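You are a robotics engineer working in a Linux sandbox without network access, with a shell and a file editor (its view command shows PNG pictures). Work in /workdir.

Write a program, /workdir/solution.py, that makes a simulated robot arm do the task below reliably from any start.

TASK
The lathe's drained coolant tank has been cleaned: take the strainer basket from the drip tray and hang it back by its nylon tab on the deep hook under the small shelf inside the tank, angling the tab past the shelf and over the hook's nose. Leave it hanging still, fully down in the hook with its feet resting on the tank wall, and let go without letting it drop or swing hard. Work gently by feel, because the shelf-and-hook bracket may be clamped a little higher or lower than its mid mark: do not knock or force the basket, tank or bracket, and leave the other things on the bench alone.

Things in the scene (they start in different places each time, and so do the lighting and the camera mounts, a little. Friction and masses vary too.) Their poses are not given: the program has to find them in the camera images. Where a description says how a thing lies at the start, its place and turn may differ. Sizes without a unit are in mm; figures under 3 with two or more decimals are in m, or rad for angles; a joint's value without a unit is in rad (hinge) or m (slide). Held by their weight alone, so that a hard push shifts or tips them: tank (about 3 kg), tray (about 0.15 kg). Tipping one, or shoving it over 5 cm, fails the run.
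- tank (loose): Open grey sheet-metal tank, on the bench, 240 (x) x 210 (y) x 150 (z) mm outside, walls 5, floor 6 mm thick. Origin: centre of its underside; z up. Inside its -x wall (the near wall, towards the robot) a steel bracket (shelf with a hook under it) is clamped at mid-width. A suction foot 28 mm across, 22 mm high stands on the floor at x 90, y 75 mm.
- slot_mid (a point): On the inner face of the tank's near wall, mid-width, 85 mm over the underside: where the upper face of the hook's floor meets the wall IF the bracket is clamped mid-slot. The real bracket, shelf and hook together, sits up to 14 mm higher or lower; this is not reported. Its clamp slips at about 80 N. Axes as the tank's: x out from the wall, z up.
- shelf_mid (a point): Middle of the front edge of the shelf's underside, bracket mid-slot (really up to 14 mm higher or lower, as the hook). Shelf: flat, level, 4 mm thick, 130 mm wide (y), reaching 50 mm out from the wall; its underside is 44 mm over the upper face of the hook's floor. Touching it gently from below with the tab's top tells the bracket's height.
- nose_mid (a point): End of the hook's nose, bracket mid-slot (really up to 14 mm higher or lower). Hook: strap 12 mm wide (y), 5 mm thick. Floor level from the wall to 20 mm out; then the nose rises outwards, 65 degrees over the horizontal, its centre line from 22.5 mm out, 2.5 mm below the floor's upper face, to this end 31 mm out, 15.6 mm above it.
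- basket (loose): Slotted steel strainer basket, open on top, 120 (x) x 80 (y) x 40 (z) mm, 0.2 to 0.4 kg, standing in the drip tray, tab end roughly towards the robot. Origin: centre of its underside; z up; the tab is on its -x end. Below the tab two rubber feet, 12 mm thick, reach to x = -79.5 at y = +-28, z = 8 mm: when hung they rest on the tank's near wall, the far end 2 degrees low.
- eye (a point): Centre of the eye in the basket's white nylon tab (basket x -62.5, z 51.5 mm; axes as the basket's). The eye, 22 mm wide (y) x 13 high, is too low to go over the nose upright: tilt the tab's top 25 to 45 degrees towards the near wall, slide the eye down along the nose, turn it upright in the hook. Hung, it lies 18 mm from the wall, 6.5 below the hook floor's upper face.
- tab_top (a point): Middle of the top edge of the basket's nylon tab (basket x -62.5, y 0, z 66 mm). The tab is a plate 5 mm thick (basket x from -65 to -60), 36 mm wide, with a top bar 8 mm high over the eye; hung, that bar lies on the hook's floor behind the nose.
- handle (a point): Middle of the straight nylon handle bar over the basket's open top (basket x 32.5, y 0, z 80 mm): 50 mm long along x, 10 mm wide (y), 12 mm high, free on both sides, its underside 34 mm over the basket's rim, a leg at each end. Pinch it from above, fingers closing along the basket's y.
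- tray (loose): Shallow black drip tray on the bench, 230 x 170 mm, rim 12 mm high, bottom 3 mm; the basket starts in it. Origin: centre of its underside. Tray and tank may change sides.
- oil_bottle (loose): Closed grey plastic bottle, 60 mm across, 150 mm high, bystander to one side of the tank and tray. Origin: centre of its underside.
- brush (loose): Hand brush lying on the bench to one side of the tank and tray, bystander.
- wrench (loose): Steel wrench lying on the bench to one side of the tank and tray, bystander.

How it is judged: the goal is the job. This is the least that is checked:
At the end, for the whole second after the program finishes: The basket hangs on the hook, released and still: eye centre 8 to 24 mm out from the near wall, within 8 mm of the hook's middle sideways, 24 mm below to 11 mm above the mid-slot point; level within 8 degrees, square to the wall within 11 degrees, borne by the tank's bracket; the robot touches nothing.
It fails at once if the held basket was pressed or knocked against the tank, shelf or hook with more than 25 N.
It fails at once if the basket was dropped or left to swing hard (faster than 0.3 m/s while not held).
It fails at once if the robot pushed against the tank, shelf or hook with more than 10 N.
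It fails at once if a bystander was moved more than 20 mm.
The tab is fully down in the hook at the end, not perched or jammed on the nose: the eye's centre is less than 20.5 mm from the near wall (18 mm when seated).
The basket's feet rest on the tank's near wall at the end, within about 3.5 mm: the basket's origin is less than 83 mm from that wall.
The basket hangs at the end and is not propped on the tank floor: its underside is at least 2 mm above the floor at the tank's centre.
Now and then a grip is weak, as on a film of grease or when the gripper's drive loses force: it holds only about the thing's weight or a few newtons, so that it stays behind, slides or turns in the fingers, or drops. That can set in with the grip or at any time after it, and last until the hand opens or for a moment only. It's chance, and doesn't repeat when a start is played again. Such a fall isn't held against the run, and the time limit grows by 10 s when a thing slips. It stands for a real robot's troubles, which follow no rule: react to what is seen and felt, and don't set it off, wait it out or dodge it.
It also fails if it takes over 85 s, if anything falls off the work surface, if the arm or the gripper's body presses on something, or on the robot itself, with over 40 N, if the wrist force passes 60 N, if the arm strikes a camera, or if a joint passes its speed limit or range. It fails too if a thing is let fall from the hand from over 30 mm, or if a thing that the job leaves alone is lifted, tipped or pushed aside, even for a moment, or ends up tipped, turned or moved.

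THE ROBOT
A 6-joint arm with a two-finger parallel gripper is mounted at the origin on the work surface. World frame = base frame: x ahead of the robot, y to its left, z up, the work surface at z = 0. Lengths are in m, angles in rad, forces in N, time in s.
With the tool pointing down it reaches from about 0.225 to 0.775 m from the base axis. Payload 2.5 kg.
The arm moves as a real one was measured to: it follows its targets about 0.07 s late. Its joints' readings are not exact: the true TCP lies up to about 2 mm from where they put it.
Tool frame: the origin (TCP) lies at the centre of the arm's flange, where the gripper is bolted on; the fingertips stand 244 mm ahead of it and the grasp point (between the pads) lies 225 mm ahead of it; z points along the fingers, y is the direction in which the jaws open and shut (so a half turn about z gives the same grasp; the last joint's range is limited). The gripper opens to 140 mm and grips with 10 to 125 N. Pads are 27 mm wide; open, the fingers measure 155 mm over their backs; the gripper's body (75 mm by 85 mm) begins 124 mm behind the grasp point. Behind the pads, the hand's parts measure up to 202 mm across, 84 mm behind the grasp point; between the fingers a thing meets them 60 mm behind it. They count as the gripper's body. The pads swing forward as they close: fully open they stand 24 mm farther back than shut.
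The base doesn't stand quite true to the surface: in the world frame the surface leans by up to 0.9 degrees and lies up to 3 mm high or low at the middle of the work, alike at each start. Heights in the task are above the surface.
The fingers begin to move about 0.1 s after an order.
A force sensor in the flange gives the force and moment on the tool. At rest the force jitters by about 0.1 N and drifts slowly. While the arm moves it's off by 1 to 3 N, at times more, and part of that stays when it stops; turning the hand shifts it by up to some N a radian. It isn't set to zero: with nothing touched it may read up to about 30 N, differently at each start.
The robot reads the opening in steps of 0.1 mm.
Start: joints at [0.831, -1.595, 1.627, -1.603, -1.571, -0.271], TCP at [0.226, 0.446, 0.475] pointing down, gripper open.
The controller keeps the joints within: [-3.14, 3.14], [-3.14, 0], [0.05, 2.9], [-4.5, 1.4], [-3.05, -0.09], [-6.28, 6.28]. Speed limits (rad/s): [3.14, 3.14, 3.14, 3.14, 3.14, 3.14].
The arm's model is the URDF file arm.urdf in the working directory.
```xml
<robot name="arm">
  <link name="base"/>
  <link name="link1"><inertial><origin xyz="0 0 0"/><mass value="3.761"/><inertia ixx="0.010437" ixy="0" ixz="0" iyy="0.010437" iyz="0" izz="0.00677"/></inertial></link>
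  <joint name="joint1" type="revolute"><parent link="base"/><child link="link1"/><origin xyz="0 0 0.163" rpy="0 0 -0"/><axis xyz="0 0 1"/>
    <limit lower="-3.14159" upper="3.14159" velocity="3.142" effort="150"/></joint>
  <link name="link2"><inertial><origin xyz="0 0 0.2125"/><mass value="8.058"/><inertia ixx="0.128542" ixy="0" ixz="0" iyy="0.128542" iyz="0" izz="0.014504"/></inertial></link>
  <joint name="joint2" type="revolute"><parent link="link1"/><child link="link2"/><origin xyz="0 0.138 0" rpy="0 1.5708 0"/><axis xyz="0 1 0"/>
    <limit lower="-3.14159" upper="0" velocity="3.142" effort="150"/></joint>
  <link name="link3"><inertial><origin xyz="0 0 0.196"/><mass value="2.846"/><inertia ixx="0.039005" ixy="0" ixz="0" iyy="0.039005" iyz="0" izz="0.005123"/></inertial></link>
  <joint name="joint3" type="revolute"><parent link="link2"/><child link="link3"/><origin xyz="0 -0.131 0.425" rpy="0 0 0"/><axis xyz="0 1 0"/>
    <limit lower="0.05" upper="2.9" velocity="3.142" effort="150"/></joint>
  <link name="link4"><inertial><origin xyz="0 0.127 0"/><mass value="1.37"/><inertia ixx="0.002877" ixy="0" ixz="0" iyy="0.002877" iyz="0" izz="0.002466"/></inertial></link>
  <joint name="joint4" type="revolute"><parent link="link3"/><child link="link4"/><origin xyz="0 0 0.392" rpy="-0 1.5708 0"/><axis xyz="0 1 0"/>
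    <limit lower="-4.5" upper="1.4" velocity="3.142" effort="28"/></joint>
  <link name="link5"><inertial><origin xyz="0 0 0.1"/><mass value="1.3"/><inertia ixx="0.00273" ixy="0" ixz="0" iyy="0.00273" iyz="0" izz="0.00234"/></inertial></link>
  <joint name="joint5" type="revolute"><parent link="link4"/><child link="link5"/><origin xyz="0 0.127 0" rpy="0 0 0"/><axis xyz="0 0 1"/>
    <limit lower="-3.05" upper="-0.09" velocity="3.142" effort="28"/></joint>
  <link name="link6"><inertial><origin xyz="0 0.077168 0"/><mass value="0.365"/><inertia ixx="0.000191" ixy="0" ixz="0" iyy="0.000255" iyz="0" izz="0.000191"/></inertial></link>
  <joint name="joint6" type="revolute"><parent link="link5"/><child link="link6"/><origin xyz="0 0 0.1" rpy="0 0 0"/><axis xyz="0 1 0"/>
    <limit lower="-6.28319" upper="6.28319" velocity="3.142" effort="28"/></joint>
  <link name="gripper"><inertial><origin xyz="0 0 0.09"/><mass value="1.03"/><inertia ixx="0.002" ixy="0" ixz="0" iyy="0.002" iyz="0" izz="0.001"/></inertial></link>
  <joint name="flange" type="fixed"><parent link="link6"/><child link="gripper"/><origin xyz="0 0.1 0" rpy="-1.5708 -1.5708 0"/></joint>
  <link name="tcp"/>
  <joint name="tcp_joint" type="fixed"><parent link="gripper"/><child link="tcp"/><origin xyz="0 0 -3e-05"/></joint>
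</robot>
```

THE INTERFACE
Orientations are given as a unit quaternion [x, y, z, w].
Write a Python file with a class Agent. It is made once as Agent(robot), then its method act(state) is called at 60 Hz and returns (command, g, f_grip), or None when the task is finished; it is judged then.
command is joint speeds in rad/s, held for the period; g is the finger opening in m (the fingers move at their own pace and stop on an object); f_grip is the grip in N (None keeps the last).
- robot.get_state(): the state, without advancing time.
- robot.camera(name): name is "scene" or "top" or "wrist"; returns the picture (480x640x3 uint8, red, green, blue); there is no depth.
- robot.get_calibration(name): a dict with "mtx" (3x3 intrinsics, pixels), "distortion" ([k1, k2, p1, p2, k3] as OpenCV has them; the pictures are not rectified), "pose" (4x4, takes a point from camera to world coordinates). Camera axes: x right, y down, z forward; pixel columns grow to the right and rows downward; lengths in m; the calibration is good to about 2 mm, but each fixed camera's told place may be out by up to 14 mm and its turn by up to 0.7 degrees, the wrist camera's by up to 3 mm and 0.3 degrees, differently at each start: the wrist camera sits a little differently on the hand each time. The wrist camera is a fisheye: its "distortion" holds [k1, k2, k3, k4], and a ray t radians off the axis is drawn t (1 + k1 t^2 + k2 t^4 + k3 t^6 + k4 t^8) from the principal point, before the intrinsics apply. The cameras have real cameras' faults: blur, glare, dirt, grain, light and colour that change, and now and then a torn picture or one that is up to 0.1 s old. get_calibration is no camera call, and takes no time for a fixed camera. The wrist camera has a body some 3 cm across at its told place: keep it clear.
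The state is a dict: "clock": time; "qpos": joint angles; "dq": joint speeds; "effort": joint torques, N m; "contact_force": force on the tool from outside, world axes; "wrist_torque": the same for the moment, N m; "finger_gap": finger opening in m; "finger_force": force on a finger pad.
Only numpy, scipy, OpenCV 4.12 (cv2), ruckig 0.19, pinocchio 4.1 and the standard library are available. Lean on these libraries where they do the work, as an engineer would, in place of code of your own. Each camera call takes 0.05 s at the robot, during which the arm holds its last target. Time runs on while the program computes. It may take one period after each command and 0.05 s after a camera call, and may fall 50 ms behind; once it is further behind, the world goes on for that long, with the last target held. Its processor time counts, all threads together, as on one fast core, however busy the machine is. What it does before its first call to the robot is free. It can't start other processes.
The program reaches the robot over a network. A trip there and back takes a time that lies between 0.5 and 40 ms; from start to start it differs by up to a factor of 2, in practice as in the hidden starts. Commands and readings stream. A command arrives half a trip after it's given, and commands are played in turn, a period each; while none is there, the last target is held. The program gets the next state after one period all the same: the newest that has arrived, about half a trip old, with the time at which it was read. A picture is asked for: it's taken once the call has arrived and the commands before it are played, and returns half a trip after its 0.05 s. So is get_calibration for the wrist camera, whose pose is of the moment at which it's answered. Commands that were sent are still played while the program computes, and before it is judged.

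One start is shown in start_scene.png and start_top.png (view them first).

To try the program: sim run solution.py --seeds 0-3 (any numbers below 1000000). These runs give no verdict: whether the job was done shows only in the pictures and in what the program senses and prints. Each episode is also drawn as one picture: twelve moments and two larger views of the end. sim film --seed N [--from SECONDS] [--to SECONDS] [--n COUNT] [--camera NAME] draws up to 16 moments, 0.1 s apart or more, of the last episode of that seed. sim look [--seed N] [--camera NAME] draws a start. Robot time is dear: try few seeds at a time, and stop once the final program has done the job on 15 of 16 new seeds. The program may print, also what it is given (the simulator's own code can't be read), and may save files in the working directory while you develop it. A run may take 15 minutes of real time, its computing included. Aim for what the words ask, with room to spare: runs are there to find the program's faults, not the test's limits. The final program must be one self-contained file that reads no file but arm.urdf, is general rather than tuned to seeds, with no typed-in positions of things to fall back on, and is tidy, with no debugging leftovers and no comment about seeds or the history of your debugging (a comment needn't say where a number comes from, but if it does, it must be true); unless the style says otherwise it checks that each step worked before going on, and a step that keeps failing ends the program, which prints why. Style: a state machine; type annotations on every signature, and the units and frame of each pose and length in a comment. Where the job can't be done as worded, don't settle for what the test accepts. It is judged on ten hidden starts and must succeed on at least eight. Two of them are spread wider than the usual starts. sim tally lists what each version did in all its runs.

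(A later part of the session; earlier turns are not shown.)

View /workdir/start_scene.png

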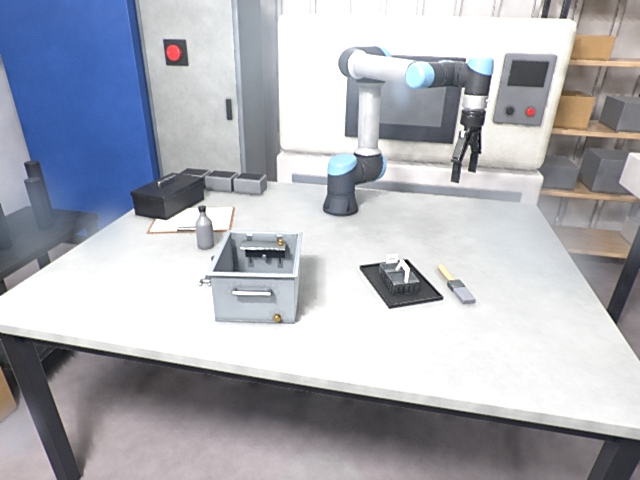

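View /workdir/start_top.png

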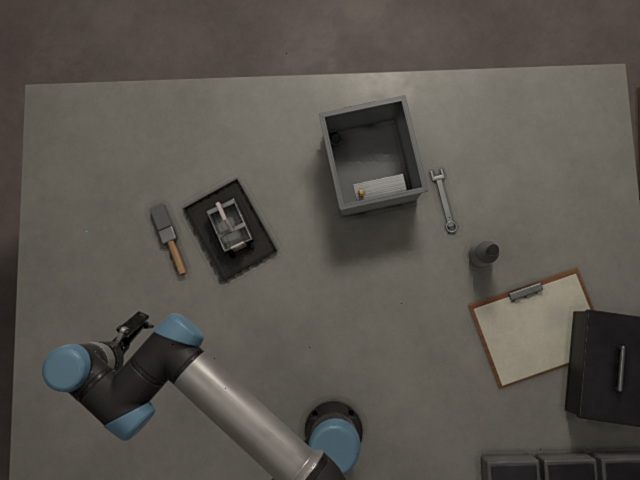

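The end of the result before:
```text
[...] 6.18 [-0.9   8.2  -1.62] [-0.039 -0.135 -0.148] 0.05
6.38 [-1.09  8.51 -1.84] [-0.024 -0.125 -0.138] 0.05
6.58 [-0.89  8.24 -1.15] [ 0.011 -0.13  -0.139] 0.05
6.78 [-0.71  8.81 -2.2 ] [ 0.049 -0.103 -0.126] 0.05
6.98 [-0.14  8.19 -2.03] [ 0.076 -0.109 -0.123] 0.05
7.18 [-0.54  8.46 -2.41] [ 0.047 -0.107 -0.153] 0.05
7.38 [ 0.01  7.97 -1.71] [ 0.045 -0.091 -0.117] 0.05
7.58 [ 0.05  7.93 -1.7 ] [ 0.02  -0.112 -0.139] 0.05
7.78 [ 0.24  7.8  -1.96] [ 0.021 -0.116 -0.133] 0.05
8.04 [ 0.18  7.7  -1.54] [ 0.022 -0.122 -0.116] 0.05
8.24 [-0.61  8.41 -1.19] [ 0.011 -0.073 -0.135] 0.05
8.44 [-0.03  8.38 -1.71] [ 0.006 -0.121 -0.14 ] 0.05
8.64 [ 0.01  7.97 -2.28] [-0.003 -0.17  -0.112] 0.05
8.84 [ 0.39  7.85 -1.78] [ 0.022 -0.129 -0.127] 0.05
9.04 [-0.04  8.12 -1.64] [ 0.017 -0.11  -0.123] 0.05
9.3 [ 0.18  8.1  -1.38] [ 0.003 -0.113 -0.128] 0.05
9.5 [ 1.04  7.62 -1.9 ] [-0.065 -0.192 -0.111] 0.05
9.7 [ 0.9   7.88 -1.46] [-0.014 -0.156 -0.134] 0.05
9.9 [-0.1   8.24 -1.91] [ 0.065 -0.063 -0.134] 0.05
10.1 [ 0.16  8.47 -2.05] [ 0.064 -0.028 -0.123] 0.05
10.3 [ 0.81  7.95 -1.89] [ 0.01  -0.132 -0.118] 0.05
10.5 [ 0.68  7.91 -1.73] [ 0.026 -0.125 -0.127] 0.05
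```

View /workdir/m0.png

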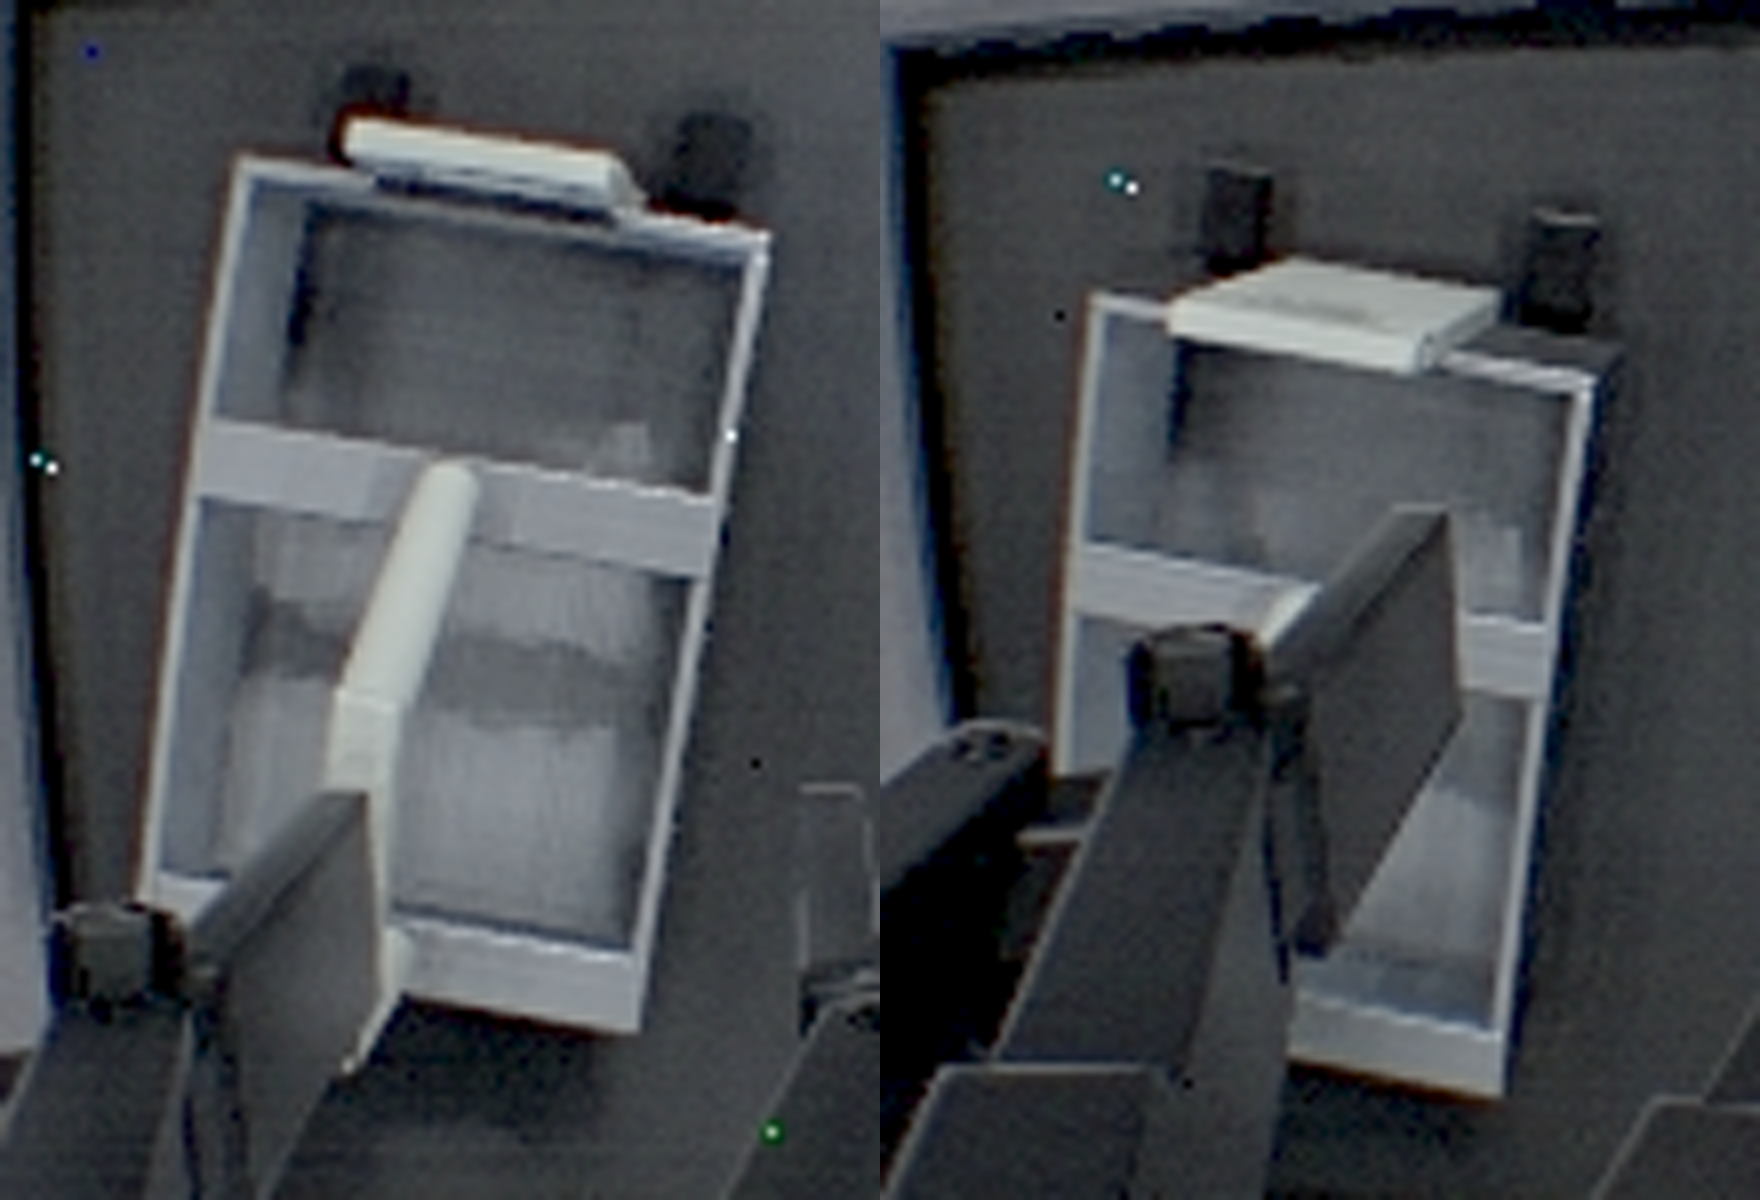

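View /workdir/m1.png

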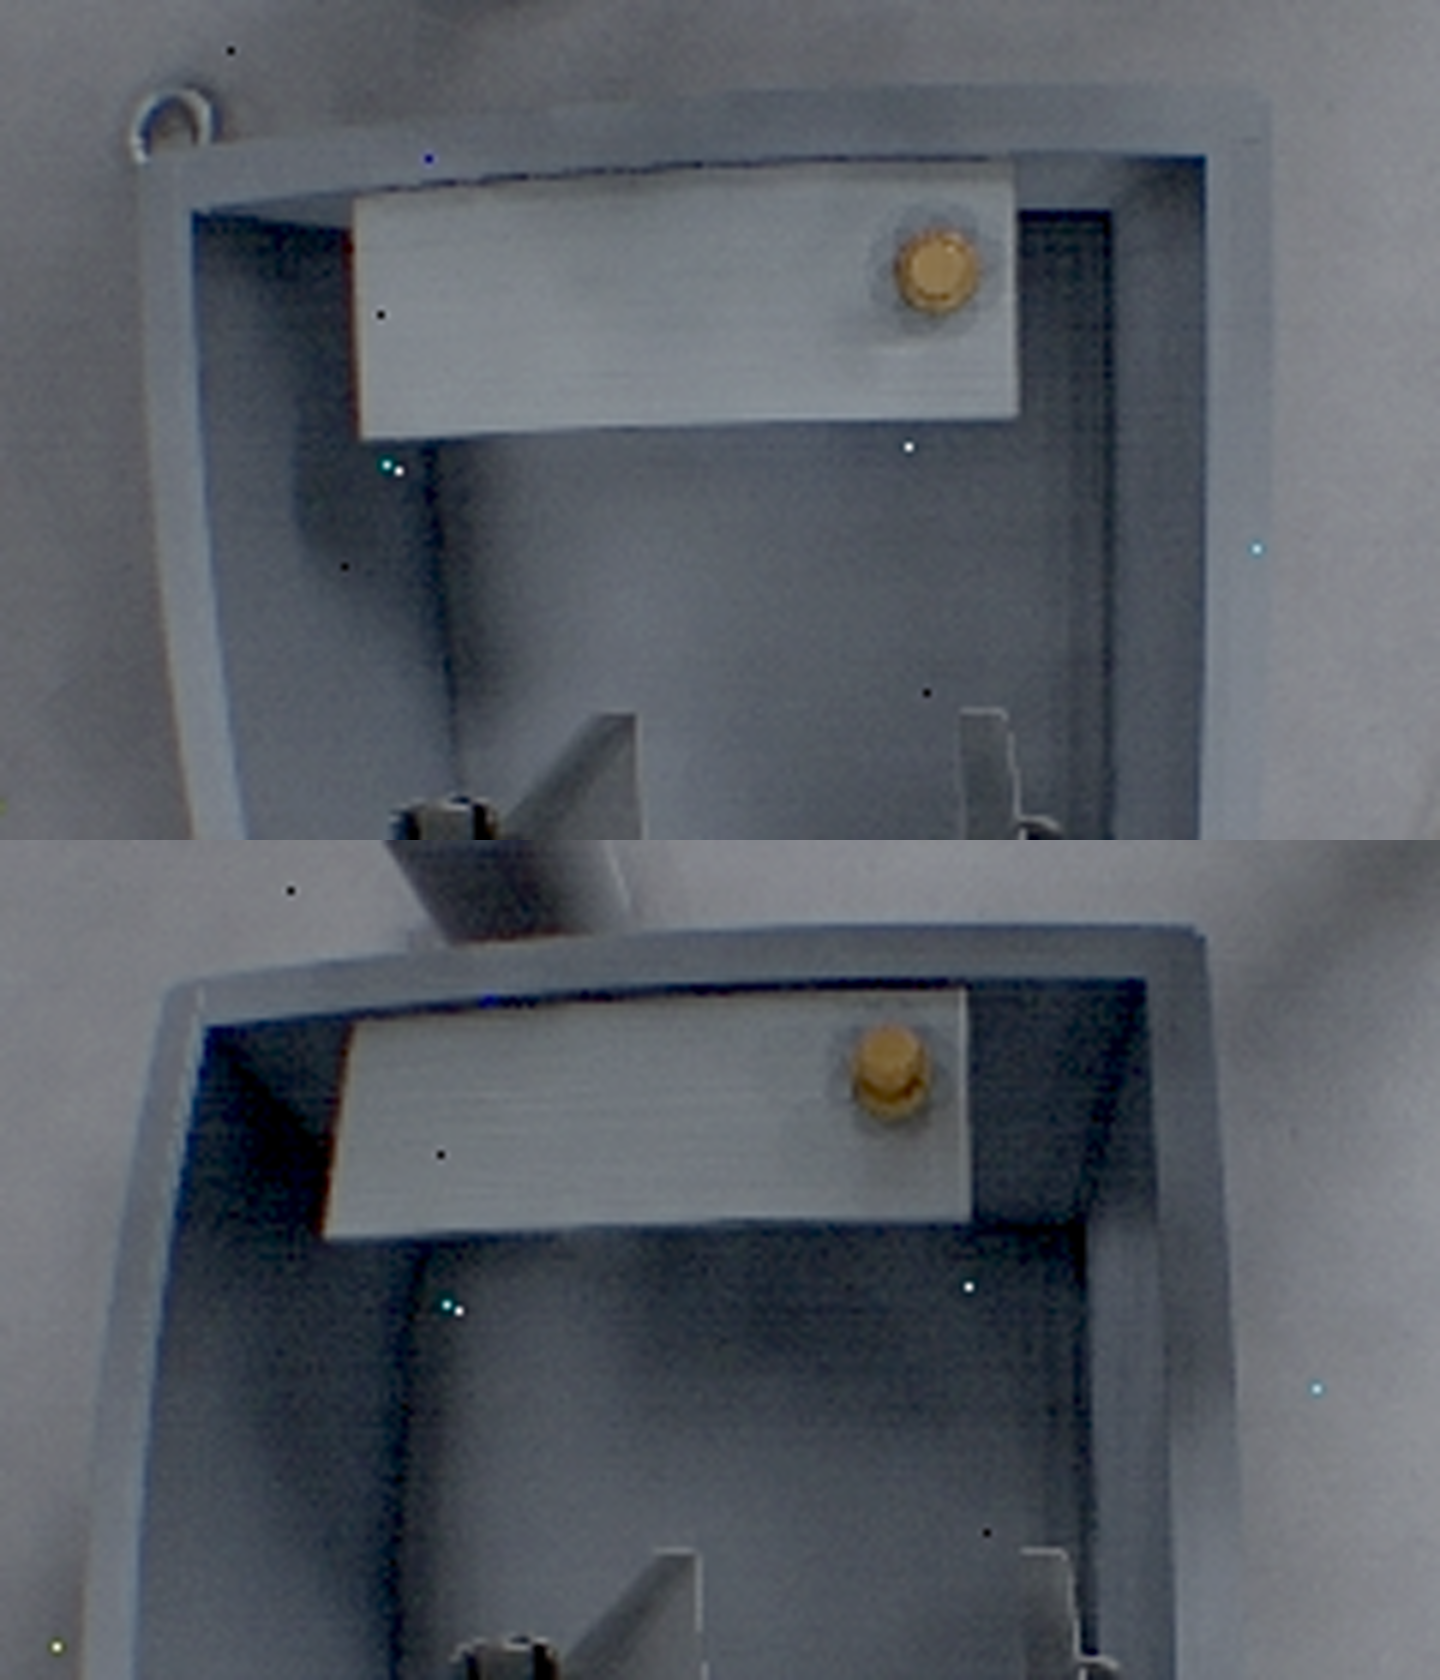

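```bash
cd /workdir; cat > dev/meas.py <<'E'
import cv2,numpy as np,pickle,glob
from scipy.optimize import least_squares
from scipy.spatial.transform import Rotation as Rot
np.set_printoptions(precision=1,suppress=True)
D=pickle.load(open(glob.glob('data/p1*')[0],'rb'));S=D[2]
def ray(k,uv):
    c=S[k][2];n=cv2.fisheye.undistortPoints(np.array([[uv]],float),c['mtx'],c['distortion'])[0,0]
    return c['pose'][:3,3],c['pose'][:3,:3]@np.r_[n,1]
def hit(k,uv,z):
    o,d=ray(k,uv);return o+d*(z-o[2])/d[2]
def tri(*obs):
    A=0;b=0
    for k,uv in obs:
        o,d=ray(k,uv);d/=np.linalg.norm(d);M=np.eye(3)-np.outer(d,d);A=A+M;b=b+M@o
    return np.linalg.solve(A,b)
a=lambda x,y:(220+(x+.5)/8-.5,150+(y+.5)/8-.5); b=lambda x,y:(195+(x-880+.5)/8-.5,185+(y+.5)/8-.5)
print(tri((4,a(238,155)),(5,b(1092,292)))*1e3,tri((4,a(772,232)),(5,b(1597,374)))*1e3,tri((4,a(640,1032)),(5,b(1503,1098)))*1e3)
z=.043
c0,c1,c2=hit(4,a(238,155),z),hit(4,a(772,232),z),hit(4,a(640,1032),z)
ex=(c2-c1)/np.linalg.norm(c2-c1);ey=np.cross([0,0,1],ex);O=(c0+c2)/2-[0,0,.04];R=np.c_[ex,ey,[0,0,1]]
for n,p,zz in [('c0',(238,155),40),('c1',(772,232),40),('c2',(640,1032),40),('strap',(215,420),40),('strap',(712,497),40),('strap',(203,497),40),('strap',(700,577),40),('far',(632,955),40),('in',(252,180),40),('leg',(452,460),43),('bar',(335,690),86),('bar',(395,700),86),('tab',(348,116),66),('tab',(618,153),66),('tab',(345,158),66),('foot',(380,65),8),('foot',(720,112),8)]:
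    print(n,(hit(4,a(*p),zz/1e3+.003)-O)@R*1e3)
t=lambda x,y:(160+(x+.5)/6-.5,130+(y+.5)/6-.5)
P=[hit(0,t(*p),.15) for p in[(192,211),(1205,157),(138,158),(1272,88)]]
ey=(P[1]-P[0]);print(np.linalg.norm(ey));ey/=np.linalg.norm(ey);R=np.c_[np.cross(ey,[0,0,1]),ey,[0,0,1]]
for p in P:print((p-(P[0]+P[1])/2)@R*1e3)
t1=lambda x,y:(150+(x+.5)/6-.5,130+(y-840+.5)/6-.5)
for p,q in(((361,439),(326,1240)),((1018,415),(971,1220)),((936,266),(891,1055))):print((tri((0,t(*p)),(1,t1(*q)))-(P[0]+P[1])/2)@R*1e3)
E
python dev/meas.py
```

```text
[545.1  38.1  47.1] [565.1 114.9  44.3] [681.6  84.7  45.7]
c0 [-60.7 -40.3  40. ]
c1 [-60.6  40.3  40. ]
c2 [60.7 40.3 40. ]
strap [-21.  -37.3  40. ]
strap [-21.2  38.2  40. ]
strap [ -9.3 -37.5  40. ]
strap [-9.4 38.3 40. ]
far [48.8 37.3 40. ]
in [-57.3 -37.4  40. ]
leg [-20.6   0.1  43. ]
bar [ 7.4 -3.4 86. ]
bar [ 7.4  4.5 86. ]
tab [-65.9 -17.9  66. ]
tab [-65.9  19.1  66. ]
tab [-60.1 -17.3  66. ]
foot [-81.  -28.6   8. ]
foot [-81.1  28.    8. ]
0.20501716700704595
[   0.  -102.5    0. ]
[  0.  102.5   0. ]
[ -13.1 -116.4    0. ]
[-14.1 115.9   0. ]
[ 50.1 -64.7  -1.3]
[49.8 66.6 -3.7]
[21.7 51.6 11.4]
```

```bash
cd /workdir; cat > dev/plan.py <<'E'
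import numpy as np
def box(x0,x1,z0,z1):return np.array([[x0,z0],[x1,z0],[x1,z1],[x0,z1]],float)
def bar(a,b,r):
    a,b=np.array(a,float),np.array(b,float);d=(b-a)/np.linalg.norm(b-a);n=np.array([-d[1],d[0]])*r;return np.array([a-n,b-n,b+n,a+n])
ENV=dict(floor=box(0,22.5,-5,0),nose=bar((22.5,-2.5),(31,15.6),2.5),shelf=box(0,50,44,48),wall=box(-12,0,-99,79))
B=dict(top=box(-65,-60,58,66),low=box(-65,-58,25,45),body=box(-60,60,0,40),feet=box(-79.5,-60,2,14),leg=bar((-16,42),(9,80),5),finger=box(14,43,61,200))
def dist(P,Q):
    best=-1e9
    for A,C in((P,Q),(Q,P)):
        e=np.roll(A,-1,0)-A;n=np.c_[e[:,1],-e[:,0]];n/=np.linalg.norm(n,axis=1)[:,None]
        best=max(best,((C@n.T).min(0)-(A*n).sum(1)).max())
    return best
def clear(u,z,t):
    c,s=np.cos(np.radians(t)),np.sin(np.radians(t));R=np.array([[c,-s],[s,c]])
    return min((dist((p-[-62.5,51.5])@R.T+[u,z],e),a,b) for a,p in B.items() for b,e in ENV.items())
if __name__=='__main__':
  for z in [24,20,16,12,8,6,4,2,0,-1,-2,-3,-4]:
    row=''
    for t in [45,42,38,34,30,25,20,15,10,6]:
        us=np.arange(12,26+max(z,0)*.6,.25);us=us[us>(19+z*.47 if z>6 else 0)];c=[clear(u,z,t) for u in us];k=max(range(len(c)),key=lambda i:c[i][0]);row+=f' | {t}:{us[k]:5.1f} {c[k][0]:4.1f}'
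    print(f'{z:3}',row)
E
python dev/plan.py
```

```text
 24  | 45: 38.8  8.0 | 42: 38.5  7.6 | 38: 38.0  7.0 | 34: 38.0  6.6 | 30: 38.0  6.2 | 25: 38.2  5.8 | 20: 38.5  5.5 | 15: 39.0  5.3 | 10: 39.8  5.3 | 6: 40.2  5.3
 20  | 45: 37.8  6.7 | 42: 37.8  6.8 | 38: 37.8  6.4 | 34: 37.8  6.0 | 30: 37.8  5.6 | 25: 37.8  5.1 | 20: 37.8  4.6 | 15: 37.8  4.0 | 10: 37.8  3.4 | 6: 37.8  3.0
 16  | 45: 32.2  3.5 | 42: 32.5  3.5 | 38: 32.8  3.5 | 34: 35.5  3.5 | 30: 35.5  3.9 | 25: 35.5  4.5 | 20: 35.5  4.2 | 15: 35.5  3.7 | 10: 35.5  3.1 | 6: 35.5  2.6
 12  | 45: 29.2  2.7 | 42: 29.5  2.5 | 38: 29.5  2.3 | 34: 29.8  2.1 | 30: 30.0  1.8 | 25: 30.2  1.6 | 20: 30.8  1.4 | 15: 31.2  1.3 | 10: 33.0  1.5 | 6: 33.0  1.9
  8  | 45: 27.5  2.7 | 42: 27.5  2.5 | 38: 27.5  2.1 | 34: 27.5  1.7 | 30: 27.5  1.3 | 25: 27.5  0.8 | 20: 27.5  0.3 | 15: 27.5 -0.3 | 10: 27.5 -0.9 | 6: 27.5 -1.3
  6  | 45: 26.5  2.8 | 42: 26.5  2.5 | 38: 26.5  2.2 | 34: 26.5  1.8 | 30: 26.5  1.4 | 25: 26.5  0.9 | 20: 26.5  0.3 | 15: 26.5 -0.2 | 10: 26.5 -0.8 | 6: 26.5 -1.3
  4  | 45: 25.5  2.7 | 42: 25.5  2.5 | 38: 25.5  2.1 | 34: 25.5  1.8 | 30: 25.5  1.4 | 25: 25.5  0.8 | 20: 25.5  0.3 | 15: 25.5 -0.3 | 10: 25.5 -0.8 | 6: 25.0 -1.0
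  2  | 45: 24.5  2.7 | 42: 24.5  2.4 | 38: 24.5  2.1 | 34: 24.5  1.7 | 30: 24.5  1.5 | 25: 24.2  1.2 | 20: 23.8  0.9 | 15: 23.8  0.5 | 10: 23.8 -0.1 | 6: 23.5 -0.4
  0  | 45: 23.2  2.8 | 42: 23.2  2.8 | 38: 23.0  2.6 | 34: 22.8  2.4 | 30: 22.8  2.2 | 25: 22.5  2.0 | 20: 22.2  1.6 | 15: 21.8  1.5 | 10: 21.2  1.4 | 6: 20.8  1.3
 -1  | 45: 22.2  1.8 | 42: 21.2  2.2 | 38: 21.8  2.6 | 34: 22.0  2.8 | 30: 21.8  2.7 | 25: 21.5  2.4 | 20: 21.0  2.2 | 15: 20.5  2.1 | 10: 20.0  2.1 | 6: 19.2  2.2
 -2  | 45: 21.5  0.8 | 42: 19.5  1.2 | 38: 19.0  1.6 | 34: 19.2  2.0 | 30: 19.5  2.4 | 25: 20.5  2.8 | 20: 20.0  2.8 | 15: 19.2  2.8 | 10: 18.5  2.9 | 6: 17.8  3.0
 -3  | 45: 20.5 -0.2 | 42: 18.5  0.2 | 38: 15.8  0.6 | 34: 15.8  1.0 | 30: 12.0  1.4 | 25: 12.0  1.8 | 20: 12.0  2.3 | 15: 12.0  2.6 | 10: 13.2  3.0 | 6: 16.2  3.2
 -4  | 45: 19.8 -1.2 | 42: 17.8 -0.8 | 38: 14.8 -0.4 | 34: 12.0 -0.0 | 30: 12.0  0.4 | 25: 12.0  0.8 | 20: 12.0  1.3 | 15: 12.0  1.6 | 10: 12.2  2.0 | 6: 15.2  2.2
```

```bash
cd /workdir; cat > dev/a_vision.py <<'E'
"""Hang the strainer basket on the hook under the shelf in the coolant tank.

The top camera finds tank and tray roughly, the wrist camera measures tank and basket by fitting
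their edges, and the basket's tab feels for the shelf before it is threaded over the hook's nose.

Units: m, rad, s and N, unless a comment says otherwise. A pose is a 4x4 matrix that takes points
from a thing's frame to the frame named in its comment. Frames:
  world   the robot's base: x ahead, y left, z up
  tool    the flange: z along the fingers, y along the jaws' travel, the camera on the +x side
  tank    centre of its underside: x away from the near wall, z up
  hook    where the upper face of the hook's floor meets the near wall; axes as the tank's
  basket  centre of its underside: the tab at -x, z up
"""
from __future__ import annotations

from collections import deque
from collections.abc import Callable, Generator, Sequence
from dataclasses import dataclass
from enum import Enum, auto
from typing import Any

import cv2
import numpy as np
import pinocchio as pin
import ruckig
from scipy.ndimage import map_coordinates
from scipy.optimize import least_squares
from scipy.spatial.transform import Rotation

cv2.setNumThreads(1)

Array = np.ndarray
MM = 1e-3
DEG = np.pi / 180
PERIOD = 1 / 60  # s

# The things.
TANK_HEIGHT = 150 * MM                          # rim over the bench
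TANK_FLOOR = 6 * MM                             # floor's upper face over the bench
TANK_INSIDE = np.array([115, 100]) * MM         # half length and half width, tank frame
TRAY_FLOOR = 3 * MM                             # floor's upper face over the bench
SLOT_MID = np.array([-115, 0, 85]) * MM         # hook frame's origin at mid-slot, tank frame
SHELF_REACH = 50 * MM                           # front edge, hook frame x
SHELF_UNDER, SHELF_TOP = 44 * MM, 48 * MM       # its two faces, hook frame z
EYE = np.array([-62.5, 0, 51.5]) * MM           # centre of the eye, basket frame
TAB_OUTER = np.array([-65, 0, 66]) * MM         # outer edge of the tab's top, basket frame
TAB_INNER = np.array([-60, 0, 66]) * MM         # inner edge of the tab's top, basket frame
PINCH = np.array([28, 0, 80]) * MM              # where the handle is pinched, basket frame
GRASP_POINT = np.array([0, 0, 225]) * MM        # between the pads, tool frame


def pose(position: Sequence[float] | Array = (0, 0, 0), yaw: float = 0.0, tilt: float = 0.0) -> Array:
    """Pose at `position` (m), turned by `yaw` about z, with its +x end raised by `tilt` (rad)."""
    result = np.eye(4)
    result[:3, :3] = Rotation.from_euler("ZY", [yaw, -tilt]).as_matrix()
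    result[:3, 3] = position
    return result


def nudge(step: Array) -> Array:
    """Pose for a shift step[:3] (m) and a rotation vector step[3:] (rad)."""
    return pin.SE3(pin.exp3(step[3:]), step[:3]).homogeneous


def apply(frame: Array, points: Array) -> Array:
    """Points (m) taken through the pose `frame`."""
    return points @ frame[:3, :3].T + frame[:3, 3]


def inverse(frame: Array) -> Array:
    """The pose that undoes `frame`."""
    return np.linalg.inv(frame)


def yaw_of(frame: Array) -> float:
    """Heading (rad) of a pose's x axis."""
    return float(np.arctan2(frame[1, 0], frame[0, 0]))


def tilt_of(frame: Array) -> float:
    """Angle (rad) by which a pose's +x end is raised."""
    return float(np.arcsin(frame[2, 0]))


# ---------------------------------------------------------------------------------------- vision

@dataclass
class Outline:
    """Points along the level edges of a thing, all in the thing's frame."""
    points: Array   # (n, 3), m
    along: Array    # (n, 3), unit vector along the edge
    across: Array   # (n, 3), level unit vector, to the brighter side if that is known
    signed: Array   # (n,), whether the brighter side is known
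    group: Array    # (n,), name of the part

    @staticmethod
    def of(spacing: float, edges: Sequence[tuple]) -> Outline:
        """Sample edges every `spacing` m. An edge is (part, axis, at, start, stop, z, bright) in mm:
        it lies where coordinate `axis` equals `at`, and is brighter on the side `bright` (0: either)."""
        rows = []
        for part, axis, at, start, stop, z, bright in edges:
            across, along = np.eye(3)[[0, 1] if axis == "x" else [1, 0]]
            for s in np.linspace(start, stop, max(2, round((stop - start) * MM / spacing) + 1)):
                rows.append(((across * at + along * s + [0, 0, z]) * MM, along,
                             across * (bright or 1), bright != 0, part))
        return Outline(*map(np.array, zip(*rows)))


# The lip's and the straps' sizes were measured in wrist pictures.
TANK_EDGES = (
    [("rim", "x", 115 * s, -92, 92, 150, s) for s in (-1, 1)]
    + [("rim", "y", 100 * s, -107, 107, 150, s) for s in (-1, 1)]
    + [("lip", "x", 128 * s, -105, 105, 150, 0) for s in (-1, 1)]
    + [("lip", "y", 113 * s, -120, 120, 150, 0) for s in (-1, 1)]
    + [("shelf", "x", -65, -61, 61, 133, -1)]
    + [("shelf", "y", 65 * s, -107, -69, 133, -s) for s in (-1, 1)])
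TRAY_EDGES = ([("rim", "x", 115 * s, -78, 78, 10, s) for s in (-1, 1)]
              + [("rim", "y", 85 * s, -108, 108, 10, s) for s in (-1, 1)])
BASKET_EDGES = (
    [("rim", "y", 40 * s, -56, 56, 40, -s) for s in (-1, 1)]
    + [("rim", "x", -60, *span, 40, 1) for span in ((-37, -25), (25, 37))]
    + [("strap", "x", at, *span, 40, bright) for span in ((-34, -12), (12, 34))
       for at, bright in ((-21, 1), (-9, -1), (48, 1), (60, -1))]
    + [("tab", "x", at, -15, 15, 66, bright) for at, bright in ((-65, 1), (-60, -1))]
    + [("tab", "y", 18 * s, -63.2, -61.8, 66, -s) for s in (-1, 1)]
    + [("handle", "y", 5 * s, 11, 54, 86, -s) for s in (-1, 1)])
TANK, TANK_COARSE = Outline.of(5 * MM, TANK_EDGES), Outline.of(14 * MM, TANK_EDGES)
BASKET, BASKET_COARSE = Outline.of(3 * MM, BASKET_EDGES), Outline.of(8 * MM, BASKET_EDGES)
TRAY_COARSE = Outline.of(14 * MM, TRAY_EDGES)


@dataclass
class View:
    """One picture and where it was taken from."""
    grey: Array                 # green channel, which has no colour fringes
    lens: dict[str, Array]      # the camera's calibration
    tool: Array | None = None   # tool pose in the world; None for a fixed camera
    gap: float = 0.0            # finger opening, m

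    def pixels(self, points: Array) -> Array:
        """Pixel coordinates of (n, 3) points in the camera frame (m)."""
        matrix, distortion = self.lens["mtx"], self.lens["distortion"]
        if self.tool is None:
            return cv2.projectPoints(points, np.zeros(3), np.zeros(3), matrix, distortion)[0][:, 0]
        rays = points[:, :2] / np.maximum(points[:, 2:], 1e-3)
        return cv2.fisheye.distortPoints(rays[:, None], matrix, distortion)[:, 0]

    def behind_hand(self, points: Array, mount: Array) -> Array:
        """Which of the world points (m) the hand may hide; `mount` is the camera in the tool frame."""
        eye = mount[:3, 3]
        rays = apply(inverse(self.tool), points) - eye
        hidden = np.zeros(len(points), bool)
        for face in (16 * MM, 0.0, -16 * MM):  # planes through the fingers, tool frame x
            share = (face - eye[0]) / np.minimum(rays[:, 0], -1e-6)
            _, y, z = (eye + share[:, None] * rays).T
            outer = self.gap / 2 + 11 * MM + np.clip(200 * MM - z, 0, 60 * MM)
            inner = np.where(z > 175 * MM, self.gap / 2 - 3 * MM, -1.0)
            hidden |= (share < 1) & (z < 248 * MM) & (np.abs(y) < outer) & (np.abs(y) > inner)
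        return hidden


def search(view: View, camera: Array, outline: Outline, centre: Array, half: Sequence[float],
           yaws: Array, cell: float, contrast: float) -> tuple[Array, float]:
    """Best upright pose in the world for `outline`, and its score (up to 1).

    `camera` is the camera's pose in the world. The origin is tried at the height of `centre` (world,
    m), within `half` (m, world x and y) of it, in steps of `cell` (m). An edge counts half if the
    brightness changes by the share `contrast` from cell to cell."""
    margin = int(np.linalg.norm(outline.points[:, :2], axis=1).max() / cell) + 2
    xs, ys = (centre[i] + cell * np.arange(-int(half[i] / cell) - margin, int(half[i] / cell) + margin + 1)
              for i in range(2))
    grid = np.stack([*np.meshgrid(xs, ys, indexing="ij"), np.zeros((len(xs), len(ys)))], -1).reshape(-1, 3)
    blur = 0.5 * cell * view.lens["mtx"][0, 0] / (camera[2, 3] - centre[2])
    bright = np.log(cv2.GaussianBlur(view.grey, (0, 0), max(blur, 0.8)) + 10)
    slopes = {}
    for z in np.unique(outline.points[:, 2]):
        where = view.pixels(apply(inverse(camera), grid + [0, 0, centre[2] + z]))
        plan = cv2.remap(bright, where.reshape(len(xs), len(ys), 2).astype(np.float32), None,
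                         cv2.INTER_LINEAR, borderMode=cv2.BORDER_REPLICATE)
        slope = np.stack([cv2.Sobel(plan, cv2.CV_32F, 0, 1), cv2.Sobel(plan, cv2.CV_32F, 1, 0)]) / 8
        slopes[z] = slope / np.sqrt((slope ** 2).sum(0) + contrast ** 2)
    best, best_score = np.eye(4), -np.inf
    for yaw in yaws:
        turn = pose(yaw=yaw)
        cells = np.rint(apply(turn, outline.points)[:, :2] / cell).astype(int) + margin
        total = np.zeros((len(xs) - 2 * margin, len(ys) - 2 * margin), np.float32)
        maps: dict[tuple, Array] = {}
        for (i, j), z, (nx, ny, _), signed in zip(cells, outline.points[:, 2],
                                                  apply(turn, outline.across).tolist(), outline.signed):
            key = (z, nx, ny, signed)
            if key not in maps:
                slope = nx * slopes[z][0] + ny * slopes[z][1]
                maps[key] = slope * (np.abs(slope) if signed else slope)
            total += maps[key][i:i + total.shape[0], j:j + total.shape[1]]
        i, j = np.unravel_index(total.argmax(), total.shape)
        if total[i, j] > best_score:
            best, best_score = pose([xs[i + margin], ys[j + margin], centre[2]], yaw), total[i, j]
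    return best, float(best_score) / len(outline.points)


@dataclass
class Fit:
    """Result of fitting an outline to wrist views."""
    frame: Array    # the thing's pose in the world
    mount: Array    # the wrist camera's pose in the tool frame
    rise: float     # the shelf's height over mid-slot, m
    share: float    # share of the visible outline points that lie on an edge


def find_edges(view: View, start: Array, normal: Array, signed: Array, reach: float) -> tuple[Array, Array]:
    """Offset (pixels) along `normal` from each pixel `start` to the best edge within `reach` pixels,
    and that edge's weight (0 where there is none)."""
    step = 0.5
    offsets = np.arange(-reach - 2, reach + 2.01, step)
    tangent = normal[:, ::-1] * [1, -1]
    spots = (start[:, None, None] + offsets[None, :, None, None] * normal[:, None, None]
             + np.array([-1.5, 0, 1.5])[None, None, :, None] * tangent[:, None, None])
    profile = map_coordinates(view.grey, [spots[..., 1], spots[..., 0]], order=1, mode="nearest").mean(2)
    slope = cv2.Sobel(cv2.GaussianBlur(profile, (7, 1), 1.2), cv2.CV_32F, 1, 0, ksize=1)
    slope = np.where(signed[:, None], slope, np.abs(slope))[:, 2:-2]
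    offsets = offsets[3:-3]
    left, mid, right = slope[:, :-2], slope[:, 1:-1], slope[:, 2:]
    peaks = np.where((mid > left) & (mid >= right) & (mid > 1.0), mid, 0)
    pick = np.arange(len(start)), np.argmax(np.sqrt(peaks) * np.exp(-(offsets / reach) ** 2), axis=1)
    bend = np.minimum(left[pick] - 2 * mid[pick] + right[pick], -1e-6)
    fraction = np.clip(0.5 * (left[pick] - right[pick]) / bend, -0.5, 0.5)
    return offsets[pick[1]] + step * fraction, peaks[pick] / (peaks[pick] + 4)


def fit(views: Sequence[View], outline: Outline, guess: Fit, spread: Array, reaches: Sequence[float],
        pivot: Array) -> Fit:
    """Fit an outline to wrist views, starting from `guess`.

    `spread` says how far the guess may be out: the thing's shift (3, m) and turn (3, rad) about
    `pivot` (m) in its own frame, the camera's shift and turn (6) in its frame, and the shelf's
    height (m); 0 holds a value fixed. Each round looks for edges within the next of `reaches` (pixels)."""
    free = spread > 0
    on_shelf = np.outer(outline.group == "shelf", [0, 0, 1])
    to_pivot, from_pivot = pose(pivot), pose(-pivot)
    from_world = [inverse(view.tool) for view in views]

    def unpack(scaled: Array) -> Fit:
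        step = np.zeros(13)
        step[free] = scaled * spread[free]
        return Fit(guess.frame @ to_pivot @ nudge(step[:6]) @ from_pivot, guess.mount @ nudge(step[6:12]),
                   guess.rise + step[12], 0.0)

    def draw(state: Fit, index: int, shift: Array | float = 0.0) -> Array:
        points = outline.points + state.rise * on_shelf + shift
        return views[index].pixels(apply(inverse(state.mount) @ from_world[index] @ state.frame, points))

    def misses(state: Fit) -> Array:
        return np.concatenate([((draw(state, index) - target) * normal).sum(1)[seen]
                               for index, (target, normal, seen) in enumerate(matches)])

    scaled = np.zeros(free.sum())
    for reach in reaches:
        state = unpack(scaled)
        matches, weights = [], []
        for index, view in enumerate(views):
            start = draw(state, index)
            normal = (draw(state, index, outline.along * MM) - start)[:, ::-1] * [1, -1]
            normal *= np.sign(((draw(state, index, outline.across * MM) - start) * normal).sum(1))[:, None]
            normal /= np.linalg.norm(normal, axis=1, keepdims=True) + 1e-12
            offset, weight = find_edges(view, start, normal, outline.signed, reach)
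            seen = (~view.behind_hand(apply(state.frame, outline.points), state.mount)
                    & (np.abs(start - [320, 240]) < [300, 225]).all(1))
            matches.append((start + offset[:, None] * normal, normal, seen))
            weights.append(weight[seen])
        weight = np.concatenate(weights)
        if len(weight) < 20:
            return Fit(guess.frame, guess.mount, guess.rise, 0.0)
        softness = max(0.5, reach / 4)  # pixels; larger misses count less and less

        def residuals(trial: Array) -> Array:
            robust = softness * np.arctan(misses(unpack(trial)) / softness)
            return np.concatenate([weight * robust, trial])

        scaled = least_squares(residuals, scaled, method="lm", max_nfev=5 * (len(scaled) + 1),
                               ftol=1e-3, xtol=1e-3).x
    state = unpack(scaled)
    state.share = float(np.mean((np.abs(misses(state)) < 1.0) & (weight > 0)))
    return state


def spread_of(shift: Sequence[float], turn: Sequence[float], mount: Sequence[float] = (0, 0),
              rise: float = 0.0) -> Array:
    """The `spread` for `fit`, from shifts in mm and turns in degrees; `mount` is (shift, turn)."""
    return np.concatenate([np.multiply(shift, MM), np.multiply(turn, DEG),
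                           [mount[0] * MM] * 3, [mount[1] * DEG] * 3, [rise * MM]])

E
cat > dev/t1.py <<'E'
import sys,pickle,glob,time;sys.path.insert(0,'dev')
from a_vision import *
np.set_printoptions(precision=2,suppress=True)
m=pin.buildModelFromUrdf('arm.urdf');d=m.createData()
def fk(q):
    pin.framesForwardKinematics(m,d,np.array(q));return d.oMf[m.getFrameId('tcp')].homogeneous
def grey(I):return I[...,1].astype(np.float32)
def overlay(v,o,f,z=5,pad=15):
    P=o.points+f.rise*np.outer(o.group=='shelf',[0,0,1]);W=apply(f.frame,P);uv=v.pixels(apply(inverse(v.tool@f.mount),W));h=v.behind_hand(W,f.mount)
    c=np.clip(uv.mean(0).astype(int),(180*5//z//1 if 0 else 320//z,320//z),(640-320//z,480-320//z));a=c-320//z
    I=v.grey[a[1]:a[1]+640//z,a[0]:a[0]+640//z];I=np.clip(255*(I/np.percentile(I,99.8))**.7,0,255).astype(np.uint8)
    I=cv2.cvtColor(cv2.resize(I,(640//z*z,)*2,interpolation=cv2.INTER_CUBIC),cv2.COLOR_GRAY2BGR)
    for p,k in zip((uv-a+.5)*z-.5,h):cv2.circle(I,tuple(np.rint(p).astype(int)),1,(255,0,0) if k else (0,0,255),-1)
    return cv2.resize(I,(640,640))
def show(f):return f'{f.frame[:3,3]*1e3} rpy{Rotation.from_matrix(f.frame[:3,:3]).as_euler("xyz",degrees=True)} mount{f.mount[:3,3]*1e3} rise {f.rise*1e3:.1f} share {f.share:.2f}'
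if __name__=='__main__':
    D=pickle.load(open(glob.glob('data/p1*')[0],'rb'));S=D[2];top=D[0]
    V=[View(grey(s[1]),s[2],fk(s[3]),.05) for s in S];M=inverse(V[0].tool)@S[0][2]['pose']
    for i in list(range(1,7))+list(range(9,27)):
        t=time.time();v=View(grey(cv2.imread(f'pics/look_{i}.png')),top[1])
        T,s=search(v,top[1]['pose'],TANK_COARSE,np.array([.58,0,0]),(.24,.42),np.arange(-45,46,3)*DEG,.004,.025)
        T2,s2=search(v,top[1]['pose'],TRAY_COARSE,np.array([.58,0,0]),(.24,.42),np.arange(-60,61,3)*DEG,.004,.08)
        print(i,T[:2,3]*1e3,round(yaw_of(T),2),round(s,2),T2[:2,3]*1e3,round(yaw_of(T2),2),round(s2,2),round(time.time()-t,2))
    a,b=D[1];t=time.time()
    T,s=search(V[0],V[0].tool@M,TANK_COARSE,np.r_[a[1:3],0],(.06,.06),a[3]+np.arange(-9,9.1,1.5)*DEG,.003,.04);print(s,time.time()-t)
    f=fit(V[:3],TANK,Fit(T,M,0,0),spread_of((8,8,4),(.7,.7,3),(2,.2),10),(8,5,3,2,2),np.array([-.065,0,.14]));print(show(f),time.time()-t)
    o=[overlay(v,TANK,f,2) for v in V[:3]];t=time.time()
    T,s=search(V[3],V[3].tool@M,BASKET_COARSE,np.r_[b[1:3],.003],(.08,.08),np.arange(-90,90,4)*DEG,.002,.08);print(s,time.time()-t)
    f=fit(V[3:],BASKET,Fit(T,f.mount,0,0),spread_of((8,8,4),(.7,.7,3)),(4,3,2,2),PINCH);print(show(f),time.time()-t)
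    o+=[overlay(v,BASKET,f) for v in V[3:]]
    cv2.imwrite('m.png',np.vstack([np.hstack(o[:3]),np.hstack(o[3:])]))
E
python dev/t1.py
```

View /workdir/m.png

```text
1 [636. 140.] -0.21 0.8 [ 604. -208.] 0.1 0.91 0.16
2 [ 664. -220.] 0.21 0.83 [604.  92.] -0.05 0.89 0.12
3 [656. 260.] -0.21 0.86 [ 520. -192.] 0.0 0.86 0.12
4 [ 636. -216.] 0.0 0.78 [668. 112.] -0.52 0.86 0.12
5 [628. 100.] -0.21 0.88 [ 544. -152.] -0.05 0.89 0.12
6 [ 672. -184.] -0.1 0.83 [624. 124.] -0.37 0.85 0.12
9 [604. 192.] -0.1 0.82 [ 588. -148.] 0.21 0.89 0.12
10 [ 480. -220.] -0.16 0.83 [632. 168.] -0.16 0.77 0.12
11 [520. 176.] 0.05 0.73 [ 560. -216.] -0.37 0.92 0.12
12 [ 520. -212.] 0.1 0.84 [532. 144.] 0.21 0.9 0.12
13 [640. 212.] -0.21 0.81 [ 544. -224.] -0.31 0.92 0.12
14 [496. 260.] -0.21 0.77 [ 508. -148.] -0.37 0.79 0.12
15 [ 584. -184.] -0.16 0.71 [588. 132.] 0.0 0.89 0.12
16 [ 556. -228.] -0.1 0.85 [656.  80.] -0.1 0.85 0.12
17 [584. -96.] 0.1 0.67 [584. 264.] 0.31 0.83 0.12
18 [564. 116.] -0.21 0.73 [ 520. -224.] -0.37 0.68 0.12
19 [ 640. -196.] -0.05 0.75 [504. 220.] 0.37 0.92 0.12
20 [556. 252.] -0.1 0.82 [572. -44.] 0.21 0.89 0.12
21 [ 532. -224.] -0.21 0.89 [652. 140.] 0.26 0.88 0.12
22 [ 640. -132.] -0.21 0.76 [532. 284.] 0.16 0.92 0.12
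23 [648. -96.] 0.0 0.86 [536. 164.] -0.05 0.89 0.12
24 [676. 200.] -0.16 0.77 [540. -36.] -0.26 0.89 0.12
25 [524. -88.] 0.05 0.86 [632. 180.] 0.05 0.66 0.12
26 [564. 296.] -0.21 0.75 [672. -48.] 0.0 0.81 0.12
0.49001829591515944 0.010984182357788086
[ 679.58 -249.14    3.91] rpy[-0.81  0.16 10.77] mount[69.03 22.17 21.02] rise 12.4 share 0.96 0.08153510093688965
0.7277905890282165 0.029161930084228516
[612.76  60.05   3.32] rpy[ -0.69   0.07 -15.05] mount[69.03 22.17 21.02] rise 0.0 share 1.00 0.05188798904418945
```

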